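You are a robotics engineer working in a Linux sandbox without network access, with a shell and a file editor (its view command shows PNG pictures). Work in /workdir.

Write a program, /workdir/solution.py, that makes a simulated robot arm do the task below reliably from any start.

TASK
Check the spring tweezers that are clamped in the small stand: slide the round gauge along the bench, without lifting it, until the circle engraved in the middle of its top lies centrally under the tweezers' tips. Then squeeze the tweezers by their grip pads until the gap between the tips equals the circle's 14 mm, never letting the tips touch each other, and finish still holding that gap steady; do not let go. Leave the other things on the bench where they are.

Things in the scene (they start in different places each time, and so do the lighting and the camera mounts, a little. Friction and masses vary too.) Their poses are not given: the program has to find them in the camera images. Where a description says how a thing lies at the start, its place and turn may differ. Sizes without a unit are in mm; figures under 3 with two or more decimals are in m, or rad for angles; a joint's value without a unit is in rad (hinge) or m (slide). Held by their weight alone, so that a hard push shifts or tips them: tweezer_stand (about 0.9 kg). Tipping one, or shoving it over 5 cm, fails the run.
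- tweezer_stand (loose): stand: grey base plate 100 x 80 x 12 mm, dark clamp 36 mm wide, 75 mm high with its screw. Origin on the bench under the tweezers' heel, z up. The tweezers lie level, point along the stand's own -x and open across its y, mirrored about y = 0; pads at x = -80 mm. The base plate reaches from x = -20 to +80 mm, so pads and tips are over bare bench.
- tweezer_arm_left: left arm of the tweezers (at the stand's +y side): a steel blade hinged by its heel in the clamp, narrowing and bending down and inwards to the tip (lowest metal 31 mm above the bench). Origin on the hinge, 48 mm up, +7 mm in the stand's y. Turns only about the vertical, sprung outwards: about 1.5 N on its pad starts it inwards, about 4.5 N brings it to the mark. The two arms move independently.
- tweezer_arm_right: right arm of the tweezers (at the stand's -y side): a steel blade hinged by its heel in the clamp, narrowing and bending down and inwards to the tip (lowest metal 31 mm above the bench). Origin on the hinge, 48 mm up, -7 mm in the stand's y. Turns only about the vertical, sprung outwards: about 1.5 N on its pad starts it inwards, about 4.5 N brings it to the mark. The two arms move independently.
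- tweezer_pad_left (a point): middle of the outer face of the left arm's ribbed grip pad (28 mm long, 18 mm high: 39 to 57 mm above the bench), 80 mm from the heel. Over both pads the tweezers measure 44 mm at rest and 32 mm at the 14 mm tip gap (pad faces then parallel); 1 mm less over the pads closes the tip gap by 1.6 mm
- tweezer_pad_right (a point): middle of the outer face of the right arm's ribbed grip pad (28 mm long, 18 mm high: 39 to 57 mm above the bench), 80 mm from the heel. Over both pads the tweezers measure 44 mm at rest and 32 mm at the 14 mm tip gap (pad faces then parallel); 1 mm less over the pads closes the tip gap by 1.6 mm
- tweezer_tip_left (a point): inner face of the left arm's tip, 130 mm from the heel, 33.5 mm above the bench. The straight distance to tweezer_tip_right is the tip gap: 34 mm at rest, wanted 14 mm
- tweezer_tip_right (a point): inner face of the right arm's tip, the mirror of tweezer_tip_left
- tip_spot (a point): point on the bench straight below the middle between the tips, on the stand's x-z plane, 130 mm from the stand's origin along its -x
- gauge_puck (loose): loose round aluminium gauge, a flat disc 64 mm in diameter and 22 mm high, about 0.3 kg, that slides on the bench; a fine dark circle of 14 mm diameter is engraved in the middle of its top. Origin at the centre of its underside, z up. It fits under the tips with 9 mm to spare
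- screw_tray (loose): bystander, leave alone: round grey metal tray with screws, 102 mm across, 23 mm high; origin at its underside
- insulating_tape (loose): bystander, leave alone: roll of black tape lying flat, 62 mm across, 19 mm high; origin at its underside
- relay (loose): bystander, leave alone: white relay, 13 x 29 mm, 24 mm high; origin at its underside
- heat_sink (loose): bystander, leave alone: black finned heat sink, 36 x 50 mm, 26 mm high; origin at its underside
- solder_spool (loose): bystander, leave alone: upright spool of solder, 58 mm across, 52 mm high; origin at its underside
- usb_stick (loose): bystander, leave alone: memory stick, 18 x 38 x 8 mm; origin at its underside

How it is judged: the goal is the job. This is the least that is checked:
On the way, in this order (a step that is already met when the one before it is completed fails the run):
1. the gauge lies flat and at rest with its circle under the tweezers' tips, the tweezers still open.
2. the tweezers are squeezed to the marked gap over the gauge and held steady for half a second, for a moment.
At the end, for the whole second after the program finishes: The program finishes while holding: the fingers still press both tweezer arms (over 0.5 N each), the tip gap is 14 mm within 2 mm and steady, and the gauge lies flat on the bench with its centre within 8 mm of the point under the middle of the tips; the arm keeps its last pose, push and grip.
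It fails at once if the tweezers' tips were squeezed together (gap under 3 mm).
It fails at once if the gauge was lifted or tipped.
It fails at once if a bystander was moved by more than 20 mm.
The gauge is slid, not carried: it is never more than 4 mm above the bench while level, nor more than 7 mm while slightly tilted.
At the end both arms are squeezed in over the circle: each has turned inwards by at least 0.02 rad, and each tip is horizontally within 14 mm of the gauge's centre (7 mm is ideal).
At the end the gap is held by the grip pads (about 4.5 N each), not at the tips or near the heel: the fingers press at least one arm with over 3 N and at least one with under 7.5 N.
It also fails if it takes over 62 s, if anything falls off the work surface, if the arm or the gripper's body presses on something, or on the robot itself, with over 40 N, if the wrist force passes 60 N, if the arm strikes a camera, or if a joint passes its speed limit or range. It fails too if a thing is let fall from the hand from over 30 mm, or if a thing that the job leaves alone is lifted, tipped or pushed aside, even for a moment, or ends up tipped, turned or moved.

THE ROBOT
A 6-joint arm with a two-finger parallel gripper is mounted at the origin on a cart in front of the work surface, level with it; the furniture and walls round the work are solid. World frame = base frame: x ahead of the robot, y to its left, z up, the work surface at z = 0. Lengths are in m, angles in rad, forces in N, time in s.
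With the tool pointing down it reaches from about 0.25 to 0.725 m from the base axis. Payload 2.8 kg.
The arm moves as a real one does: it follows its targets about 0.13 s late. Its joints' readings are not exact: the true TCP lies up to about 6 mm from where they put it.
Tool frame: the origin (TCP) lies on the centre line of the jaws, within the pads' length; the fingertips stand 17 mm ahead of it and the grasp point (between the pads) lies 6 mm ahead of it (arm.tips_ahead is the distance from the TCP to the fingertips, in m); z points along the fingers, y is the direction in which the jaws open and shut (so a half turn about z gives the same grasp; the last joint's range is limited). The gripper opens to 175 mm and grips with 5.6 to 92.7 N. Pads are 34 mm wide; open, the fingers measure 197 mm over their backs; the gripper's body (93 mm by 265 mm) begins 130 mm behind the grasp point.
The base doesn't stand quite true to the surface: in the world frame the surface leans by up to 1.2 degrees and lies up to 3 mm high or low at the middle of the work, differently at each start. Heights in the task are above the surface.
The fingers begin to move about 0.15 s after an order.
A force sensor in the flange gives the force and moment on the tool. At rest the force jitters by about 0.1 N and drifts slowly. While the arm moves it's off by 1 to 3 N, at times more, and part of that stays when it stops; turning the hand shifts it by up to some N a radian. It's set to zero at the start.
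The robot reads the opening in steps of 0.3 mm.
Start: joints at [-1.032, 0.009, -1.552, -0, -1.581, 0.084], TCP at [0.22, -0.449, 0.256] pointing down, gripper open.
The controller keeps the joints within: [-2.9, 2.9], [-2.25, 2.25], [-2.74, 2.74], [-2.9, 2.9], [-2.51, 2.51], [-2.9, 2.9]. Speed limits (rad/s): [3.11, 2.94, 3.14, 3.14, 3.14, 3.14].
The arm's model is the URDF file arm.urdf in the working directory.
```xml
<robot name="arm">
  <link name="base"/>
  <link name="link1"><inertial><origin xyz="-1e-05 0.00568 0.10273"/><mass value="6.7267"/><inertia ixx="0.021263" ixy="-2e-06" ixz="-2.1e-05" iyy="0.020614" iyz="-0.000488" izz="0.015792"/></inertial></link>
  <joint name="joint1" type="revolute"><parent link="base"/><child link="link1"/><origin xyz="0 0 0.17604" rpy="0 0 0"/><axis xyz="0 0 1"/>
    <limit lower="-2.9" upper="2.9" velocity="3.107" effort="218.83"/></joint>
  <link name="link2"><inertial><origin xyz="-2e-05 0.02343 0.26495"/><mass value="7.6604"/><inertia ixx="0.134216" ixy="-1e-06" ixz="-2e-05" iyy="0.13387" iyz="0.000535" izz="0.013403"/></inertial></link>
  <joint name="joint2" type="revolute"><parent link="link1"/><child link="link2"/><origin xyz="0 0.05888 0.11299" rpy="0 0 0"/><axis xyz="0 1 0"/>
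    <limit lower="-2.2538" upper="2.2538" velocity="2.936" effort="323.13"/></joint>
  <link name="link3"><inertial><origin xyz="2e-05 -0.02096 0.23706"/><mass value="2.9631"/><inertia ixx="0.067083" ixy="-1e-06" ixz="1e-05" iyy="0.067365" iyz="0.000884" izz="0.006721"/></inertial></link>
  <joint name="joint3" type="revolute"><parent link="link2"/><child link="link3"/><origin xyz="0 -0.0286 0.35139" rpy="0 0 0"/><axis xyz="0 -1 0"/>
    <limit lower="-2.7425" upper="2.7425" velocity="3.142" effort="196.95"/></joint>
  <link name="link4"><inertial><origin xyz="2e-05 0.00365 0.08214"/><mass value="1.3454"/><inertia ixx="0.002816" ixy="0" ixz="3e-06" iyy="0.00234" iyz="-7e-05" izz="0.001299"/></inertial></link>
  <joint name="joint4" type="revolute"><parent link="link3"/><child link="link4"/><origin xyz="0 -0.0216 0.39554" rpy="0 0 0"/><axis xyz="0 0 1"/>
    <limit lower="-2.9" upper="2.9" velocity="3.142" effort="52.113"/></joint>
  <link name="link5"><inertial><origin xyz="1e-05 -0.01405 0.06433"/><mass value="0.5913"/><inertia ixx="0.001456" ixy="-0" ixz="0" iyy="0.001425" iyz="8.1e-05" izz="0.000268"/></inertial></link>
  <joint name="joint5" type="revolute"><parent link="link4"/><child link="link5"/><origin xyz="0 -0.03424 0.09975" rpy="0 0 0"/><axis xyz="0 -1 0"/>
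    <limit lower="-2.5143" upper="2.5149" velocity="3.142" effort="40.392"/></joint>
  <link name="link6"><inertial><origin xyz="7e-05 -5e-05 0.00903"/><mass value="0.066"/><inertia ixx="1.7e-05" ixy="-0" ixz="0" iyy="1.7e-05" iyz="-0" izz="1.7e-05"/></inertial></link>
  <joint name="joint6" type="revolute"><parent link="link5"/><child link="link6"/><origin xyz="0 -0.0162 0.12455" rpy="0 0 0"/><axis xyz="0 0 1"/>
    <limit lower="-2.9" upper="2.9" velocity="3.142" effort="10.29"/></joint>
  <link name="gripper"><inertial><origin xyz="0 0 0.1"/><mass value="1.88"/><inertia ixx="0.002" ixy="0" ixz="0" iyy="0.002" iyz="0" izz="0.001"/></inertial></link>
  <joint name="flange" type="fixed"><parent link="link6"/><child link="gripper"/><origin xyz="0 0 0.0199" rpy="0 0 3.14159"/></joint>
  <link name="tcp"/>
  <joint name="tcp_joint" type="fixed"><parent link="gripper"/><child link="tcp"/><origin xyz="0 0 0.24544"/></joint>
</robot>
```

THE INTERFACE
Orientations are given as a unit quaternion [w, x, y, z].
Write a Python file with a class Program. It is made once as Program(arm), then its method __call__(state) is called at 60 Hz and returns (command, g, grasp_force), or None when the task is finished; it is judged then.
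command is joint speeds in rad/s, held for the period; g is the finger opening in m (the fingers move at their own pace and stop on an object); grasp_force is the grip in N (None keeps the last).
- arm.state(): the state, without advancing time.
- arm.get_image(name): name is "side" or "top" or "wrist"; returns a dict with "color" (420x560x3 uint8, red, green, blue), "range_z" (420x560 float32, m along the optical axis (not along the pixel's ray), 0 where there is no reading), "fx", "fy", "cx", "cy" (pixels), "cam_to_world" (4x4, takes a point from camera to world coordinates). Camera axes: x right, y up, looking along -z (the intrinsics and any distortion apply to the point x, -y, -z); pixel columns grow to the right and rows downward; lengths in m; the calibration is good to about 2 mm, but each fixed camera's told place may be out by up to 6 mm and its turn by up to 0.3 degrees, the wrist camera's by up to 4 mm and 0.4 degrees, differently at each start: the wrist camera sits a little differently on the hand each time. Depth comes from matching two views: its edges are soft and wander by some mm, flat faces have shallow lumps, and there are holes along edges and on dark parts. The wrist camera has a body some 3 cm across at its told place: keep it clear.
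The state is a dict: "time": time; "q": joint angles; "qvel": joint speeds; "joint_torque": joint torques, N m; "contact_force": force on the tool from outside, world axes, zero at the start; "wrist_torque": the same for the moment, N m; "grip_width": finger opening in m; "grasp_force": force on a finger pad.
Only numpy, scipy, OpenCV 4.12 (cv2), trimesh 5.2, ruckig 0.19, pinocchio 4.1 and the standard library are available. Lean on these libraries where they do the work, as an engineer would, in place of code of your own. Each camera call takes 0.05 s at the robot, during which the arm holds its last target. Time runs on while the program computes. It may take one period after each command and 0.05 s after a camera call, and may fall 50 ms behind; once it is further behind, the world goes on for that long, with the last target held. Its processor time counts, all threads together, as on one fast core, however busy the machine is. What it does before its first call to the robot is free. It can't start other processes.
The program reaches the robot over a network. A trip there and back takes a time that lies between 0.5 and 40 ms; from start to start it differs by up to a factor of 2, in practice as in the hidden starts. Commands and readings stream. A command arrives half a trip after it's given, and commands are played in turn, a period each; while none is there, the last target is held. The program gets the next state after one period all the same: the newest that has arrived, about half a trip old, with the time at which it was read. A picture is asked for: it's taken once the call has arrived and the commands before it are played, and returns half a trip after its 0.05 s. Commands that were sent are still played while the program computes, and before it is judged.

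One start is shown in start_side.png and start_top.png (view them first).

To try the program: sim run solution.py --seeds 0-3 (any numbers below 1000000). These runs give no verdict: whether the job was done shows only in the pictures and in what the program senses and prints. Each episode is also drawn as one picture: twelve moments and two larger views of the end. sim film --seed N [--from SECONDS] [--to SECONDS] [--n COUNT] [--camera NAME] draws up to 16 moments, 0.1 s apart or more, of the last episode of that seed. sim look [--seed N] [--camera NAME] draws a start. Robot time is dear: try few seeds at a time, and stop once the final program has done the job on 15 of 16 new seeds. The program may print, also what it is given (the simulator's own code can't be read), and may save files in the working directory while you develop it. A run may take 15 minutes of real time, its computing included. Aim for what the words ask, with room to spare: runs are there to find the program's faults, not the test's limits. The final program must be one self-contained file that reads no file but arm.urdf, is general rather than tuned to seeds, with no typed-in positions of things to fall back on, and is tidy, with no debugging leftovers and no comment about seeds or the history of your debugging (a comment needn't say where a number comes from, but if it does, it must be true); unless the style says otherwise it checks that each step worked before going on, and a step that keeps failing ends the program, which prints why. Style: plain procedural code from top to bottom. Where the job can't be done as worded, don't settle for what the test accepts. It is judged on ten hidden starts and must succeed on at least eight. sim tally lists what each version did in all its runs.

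View /workdir/start_side.png

View /workdir/start_top.png

```bash
cd /workdir; ls -la; cat arm.urdf | head -50; sim --help; sim run --help; nproc
```

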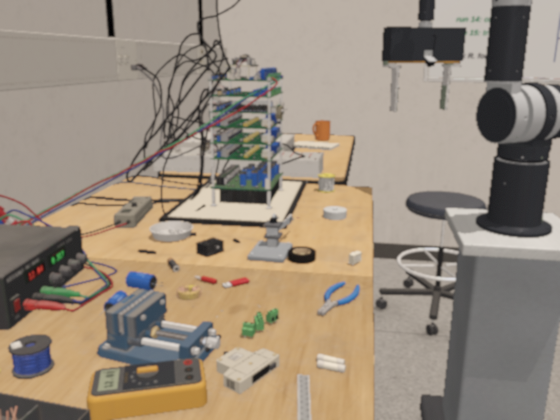

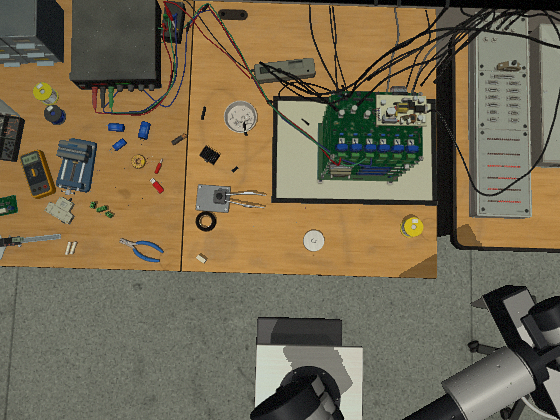

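```text
total 716
drwxr-xr-x  3 agent agent   4096 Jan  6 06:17 .
drwxr-xr-x 23 root  root    4096 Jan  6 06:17 ..
-rw-r--r--  1 agent agent   3052 Jan  1  1970 arm.urdf
drwxr-xr-x  2 agent agent   4096 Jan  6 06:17 pics
-rw-r--r--  1 agent agent 268154 Jan  1  1970 start_side.png
-rw-r--r--  1 agent agent 444312 Jan  1  1970 start_top.png
<robot name="arm">
  <link name="base"/>
  <link name="link1"><inertial><origin xyz="-1e-05 0.00568 0.10273"/><mass value="6.7267"/><inertia ixx="0.021263" ixy="-2e-06" ixz="-2.1e-05" iyy="0.020614" iyz="-0.000488" izz="0.015792"/></inertial></link>
  <joint name="joint1" type="revolute"><parent link="base"/><child link="link1"/><origin xyz="0 0 0.17604" rpy="0 0 0"/><axis xyz="0 0 1"/>
    <limit lower="-2.9" upper="2.9" velocity="3.107" effort="218.83"/></joint>
  <link name="link2"><inertial><origin xyz="-2e-05 0.02343 0.26495"/><mass value="7.6604"/><inertia ixx="0.134216" ixy="-1e-06" ixz="-2e-05" iyy="0.13387" iyz="0.000535" izz="0.013403"/></inertial></link>
  <joint name="joint2" type="revolute"><parent link="link1"/><child link="link2"/><origin xyz="0 0.05888 0.11299" rpy="0 0 0"/><axis xyz="0 1 0"/>
    <limit lower="-2.2538" upper="2.2538" velocity="2.936" effort="323.13"/></joint>
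  <link name="link3"><inertial><origin xyz="2e-05 -0.02096 0.23706"/><mass value="2.9631"/><inertia ixx="0.067083" ixy="-1e-06" ixz="1e-05" iyy="0.067365" iyz="0.000884" izz="0.006721"/></inertial></link>
  <joint name="joint3" type="revolute"><parent link="link2"/><child link="link3"/><origin xyz="0 -0.0286 0.35139" rpy="0 0 0"/><axis xyz="0 -1 0"/>
    <limit lower="-2.7425" upper="2.7425" velocity="3.142" effort="196.95"/></joint>
  <link name="link4"><inertial><origin xyz="2e-05 0.00365 0.08214"/><mass value="1.3454"/><inertia ixx="0.002816" ixy="0" ixz="3e-06" iyy="0.00234" iyz="-7e-05" izz="0.001299"/></inertial></link>
  <joint name="joint4" type="revolute"><parent link="link3"/><child link="link4"/><origin xyz="0 -0.0216 0.39554" rpy="0 0 0"/><axis xyz="0 0 1"/>
    <limit lower="-2.9" upper="2.9" velocity="3.142" effort="52.113"/></joint>
  <link name="link5"><inertial><origin xyz="1e-05 -0.01405 0.06433"/><mass value="0.5913"/><inertia ixx="0.001456" ixy="-0" ixz="0" iyy="0.001425" iyz="8.1e-05" izz="0.000268"/></inertial></link>
  <joint name="joint5" type="revolute"><parent link="link4"/><child link="link5"/><origin xyz="0 -0.03424 0.09975" rpy="0 0 0"/><axis xyz="0 -1 0"/>
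    <limit lower="-2.5143" upper="2.5149" velocity="3.142" effort="40.392"/></joint>
  <link name="link6"><inertial><origin xyz="7e-05 -5e-05 0.00903"/><mass value="0.066"/><inertia ixx="1.7e-05" ixy="-0" ixz="0" iyy="1.7e-05" iyz="-0" izz="1.7e-05"/></inertial></link>
  <joint name="joint6" type="revolute"><parent link="link5"/><child link="link6"/><origin xyz="0 -0.0162 0.12455" rpy="0 0 0"/><axis xyz="0 0 1"/>
    <limit lower="-2.9" upper="2.9" velocity="3.142" effort="10.29"/></joint>
  <link name="gripper"><inertial><origin xyz="0 0 0.1"/><mass value="1.88"/><inertia ixx="0.002" ixy="0" ixz="0" iyy="0.002" iyz="0" izz="0.001"/></inertial></link>
  <joint name="flange" type="fixed"><parent link="link6"/><child link="gripper"/><origin xyz="0 0 0.0199" rpy="0 0 3.14159"/></joint>
  <link name="tcp"/>
  <joint name="tcp_joint" type="fixed"><parent link="gripper"/><child link="tcp"/><origin xyz="0 0 0.24544"/></joint>
</robot>usage: sim [-h] {run,look,film,tally} ...

positional arguments:
  {run,look,film,tally}

options:
  -h, --help            show this help message and exit
usage: sim run [-h] [--seeds SEEDS] [--film] program

positional arguments:
  program

options:
  -h, --help     show this help message and exit
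  --seeds SEEDS
  --film
4
```

```bash
cd /workdir; sim look --help; sim film --help; for s in 1 2 3 4 5 6 7 8; do sim look --seed $s --camera top; done; ls pics
```

```text
usage: sim look [-h] [--seed SEED] [--camera CAMERA]

options:
  -h, --help       show this help message and exit
  --seed SEED
  --camera CAMERA
usage: sim film [-h] [--seed SEED] [--from START] [--to STOP] [--n N]
                [--camera CAMERA]

options:
  -h, --help       show this help message and exit
  --seed SEED
  --from START
  --to STOP
  --n N
  --camera CAMERA
picture: /workdir/pics/look_1.png
picture: /workdir/pics/look_2.png
picture: /workdir/pics/look_3.png
picture: /workdir/pics/look_4.png
picture: /workdir/pics/look_5.png
picture: /workdir/pics/look_6.png
picture: /workdir/pics/look_7.png
picture: /workdir/pics/look_8.png
look_1.png
look_2.png
look_3.png
look_4.png
look_5.png
look_6.png
look_7.png
look_8.png
```

```bash
cd /workdir; python -c "
import cv2,numpy as np
ims=[cv2.imread(f'pics/look_{i}.png') for i in range(1,9)]
print(ims[0].shape)
h,w=ims[0].shape[:2];k=w/560
ims=[cv2.resize(i[int(60*k):int(290*k),int(150*k):int(460*k)],(620,460),interpolation=cv2.INTER_CUBIC) for i in ims]
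ims.append(ims[0]*0)
cv2.imwrite('pics/m.png',np.vstack([np.hstack(ims[i:i+3]) for i in (0,3,6)]))"
```

View /workdir/pics/m.png

```text
(420, 560, 3)
```

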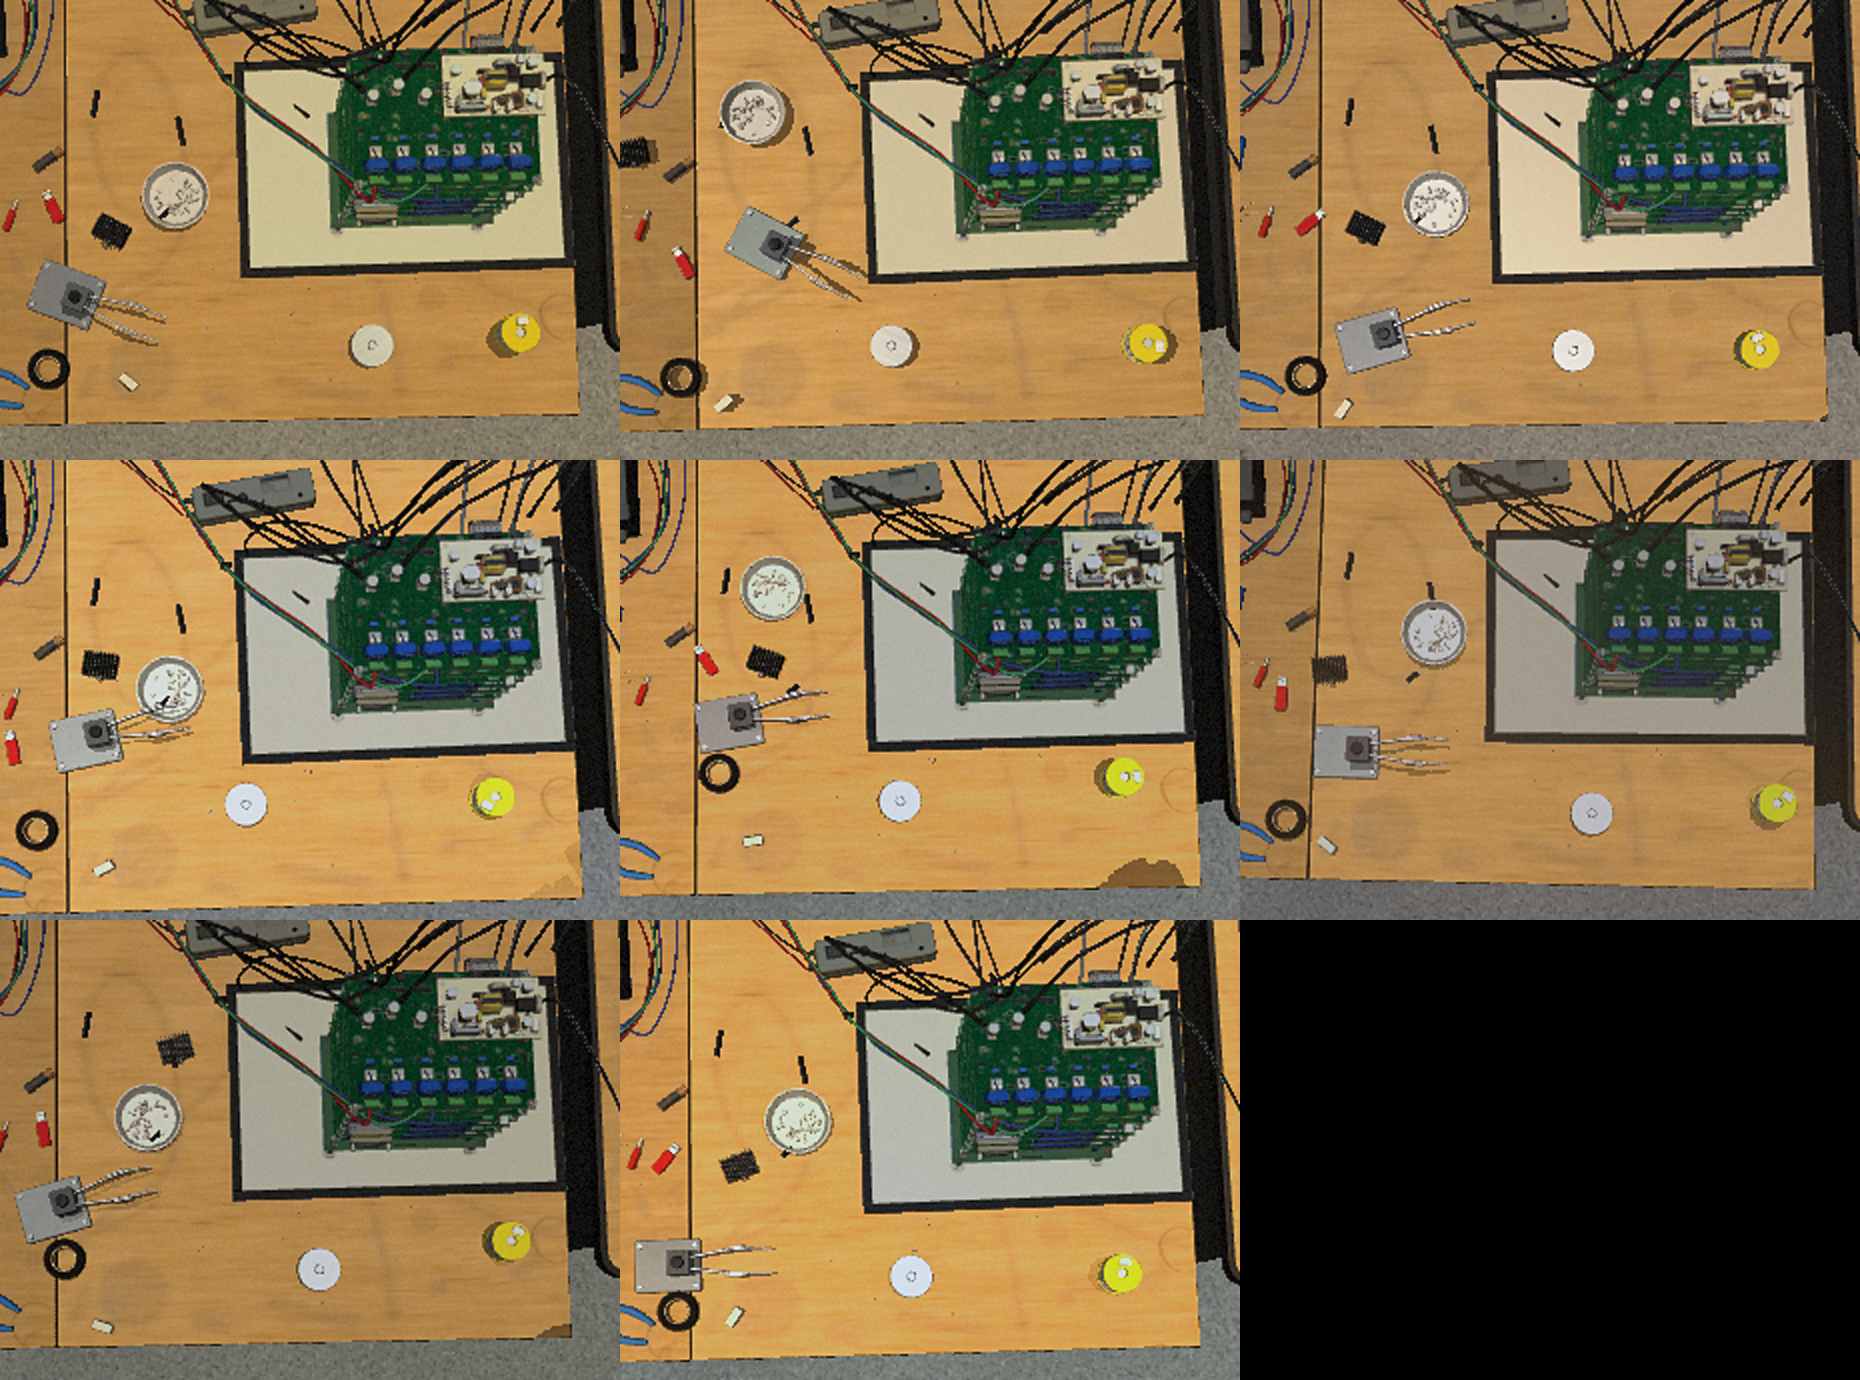

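```bash
cd /workdir; mkdir -p data; cat > cap.py <<'E'
import pickle,time,numpy as np
class Program:
    def __init__(s,arm): s.arm=arm
    def __call__(s,st):
        d={n:s.arm.get_image(n) for n in('top','side','wrist')}; d['st']=st
        f='data/cap_%d.pkl'%(abs(d['top']['cam_to_world'][0,3])*1e7%1e6)
        pickle.dump(d,open(f,'wb')); print(f,st,[a for a in dir(s.arm) if a[0]!='_'])
        for n in('top','side','wrist'): print(n,{k:np.round(v,3) for k,v in d[n].items() if k not in('color','range_z')})
E
sim run cap.py --seeds 4; ls data pics
```

```text
seed 4: ran (1.45 s)
  peaks (forces smoothed over 0.04 s; joint_speed as a share of its limit): {'wrist_N': 0.03, 'joint_speed': 0.0}
  printed:
    data/cap_266099.pkl {'time': 0.0, 'q': array([-1.03239669e+00,  8.92860917e-03, -1.55232698e+00,  1.24098281e-04,
           -1.58089790e+00,  8.35981311e-02]), 'qvel': array([-0.00016912,  0.00026722,  0.00010168, -0.0003811 , -0.00077378,
            0.00027337]), 'joint_torque': array([ 3.00885468e-01, -3.34058823e+01,  3.14752073e+01, -1.45923218e+00,
            5.38905515e-02, -1.94889947e-03]), 'contact_force': array([0., 0., 0.]), 'wrist_torque': array([ 0.00174282, -0.00325966,  0.0152536 ]), 'grasp_force': 0.0, 'grip_width': 0.174895} ['IKError', 'get_image', 'state', 'tips_ahead']
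    top {'fx': np.float64(525.938), 'fy': np.float64(525.938), 'cx': np.float64(282.554), 'cy': np.float64(209.447), 'cam_to_world': array([[-0.033,  0.995, -0.093,  0.427],
           [-0.999, -0.032,  0.011,  0.11 ],
           [ 0.008,  0.093,  0.996,  1.596],
           [ 0.   ,  0.   ,  0.   ,  1.   ]])}
    side {'fx': np.float64(531.276), 'fy': np.float64(531.276), 'cx': np.float64(288.974), 'cy': np.float64(207.788), 'cam_to_world': array([[-0.989,  0.072, -0.126,  0.399],
           [-0.139, -0.241,  0.96 ,  1.38 ],
           [ 0.039,  0.968,  0.249,  0.408],
           [ 0.   ,  0.   ,  0.   ,  1.   ]])}
    wrist {'fx': np.float64(410.398), 'fy': np.float64(410.398), 'cx': np.float64(279.402), 'cy': np.float64(212.073), 'cam_to_world': array([[-0.899,  0.432,  0.08 ,  0.269],
           [-0.439, -0.883, -0.167, -0.499],
           [-0.002, -0.185,  0.983,  0.481],
           [ 0.   ,  0.   ,  0.   ,  1.   ]])}
1 run
data:
cap_266099.pkl

pics:
look_1.png
look_2.png
look_3.png
look_4.png
look_5.png
look_6.png
look_7.png
look_8.png
m.png
```

```bash
cd /workdir; cat > u.py <<'E'
import pickle,numpy as np,cv2,pinocchio as pin
np.set_printoptions(precision=4,suppress=True,linewidth=150)
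def cloud(im):
    z=im['range_z'];v,u=np.indices(z.shape)
    p=np.stack([(u-im['cx'])/im['fx']*z,-(v-im['cy'])/im['fy']*z,-z],-1)
    T=im['cam_to_world'];return p@T[:3,:3].T+T[:3,3]
m=pin.buildModelFromUrdf('arm.urdf');dd=m.createData()
def fk(q):
    pin.framesForwardKinematics(m,dd,q);return dd.oMf[m.getFrameId('tcp')].homogeneous.copy()
def hcol(im,lo=-.01,hi=.08):
    P=cloud(im);c=cv2.applyColorMap(np.uint8(np.clip((P[...,2]-lo)/(hi-lo),0,1)*255),cv2.COLORMAP_TURBO);c[im['range_z']==0]=0;return c
E
python -c "
from u import *
d=pickle.load(open('data/cap_266099.pkl','rb'))
print(np.linalg.inv(fk(d['st']['q']))@d['wrist']['cam_to_world']); print(fk(d['st']['q']))
cv2.imwrite('pics/m.png',np.vstack([np.hstack([d[n]['color'][...,::-1],hcol(d[n]),hcol(d[n],0,.5)]) for n in('top','side','wrist')]))
P=cloud(d['top'])
for u,v in [(273,232),(240,195),(198,196),(235,174),(273,210),(435,204),(320,183),(340,170),(415,160),(397,229),(300,280)]: print(u,v,P[v,u])
Q=np.vstack([cloud(d[n])[d[n]['range_z']>0] for n in('top','side')])
for z in np.arange(.02,.6,.04):
  s=Q[(Q[:,2]>z)&(Q[:,2]<z+.04)&(Q[:,0]>.5)&(Q[:,0]<.75)&(abs(Q[:,1]+.1)<.2)]
  if len(s):print(z,len(s),np.percentile(s[:,0],1),np.percentile(s[:,1],[1,99]))
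"
```

View /workdir/pics/m.png

```text
[[-0.0005  0.9829  0.1844  0.0663]
 [ 1.      0.0002  0.0015 -0.0223]
 [ 0.0015  0.1844 -0.9829 -0.2261]
 [ 0.      0.      0.      1.    ]]
[[ 0.4393 -0.8983 -0.0002  0.2196]
 [-0.8983 -0.4393  0.0005 -0.4491]
 [-0.0006 -0.0001 -1.      0.2552]
 [ 0.      0.      0.      1.    ]]
273 232 [0.5069 0.1239 0.0238]
240 195 [0.4266 0.1105 1.5956]
198 196 [0.6169 0.3391 0.0681]
235 174 [ 0.6906  0.2354 -0.0058]
273 210 [0.5748 0.122  0.0043]
435 204 [ 0.578  -0.3744 -0.0026]
320 183 [ 0.6402 -0.0165  0.094 ]
340 170 [ 0.6376 -0.047   0.3264]
415 160 [ 0.6527 -0.2261  0.3482]
397 229 [ 0.503  -0.2434  0.0431]
300 280 [ 0.3591  0.0454 -0.0478]
0.02 1292 0.5024833161172476 [-0.2781 -0.002 ]
0.06 858 0.6376957091155923 [-0.2416 -0.005 ]
0.09999999999999999 195 0.6375418137183106 [-0.2885  0.0087]
0.13999999999999999 557 0.6368486495444603 [-0.2627  0.0054]
0.17999999999999997 511 0.6368924312798748 [-0.2743  0.0071]
0.21999999999999995 428 0.6142521921288548 [-0.2621  0.0063]
0.25999999999999995 650 0.6139270996442292 [-0.2508  0.0217]
0.3 622 0.6276414244355601 [-0.2405 -0.006 ]
0.33999999999999997 3676 0.6424935564103764 [-0.2288 -0.0151]
0.37999999999999995 827 0.6623645741902808 [-0.2287 -0.0347]
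0.41999999999999993 1 0.7480399363424837 [-0.2147 -0.2147]
```

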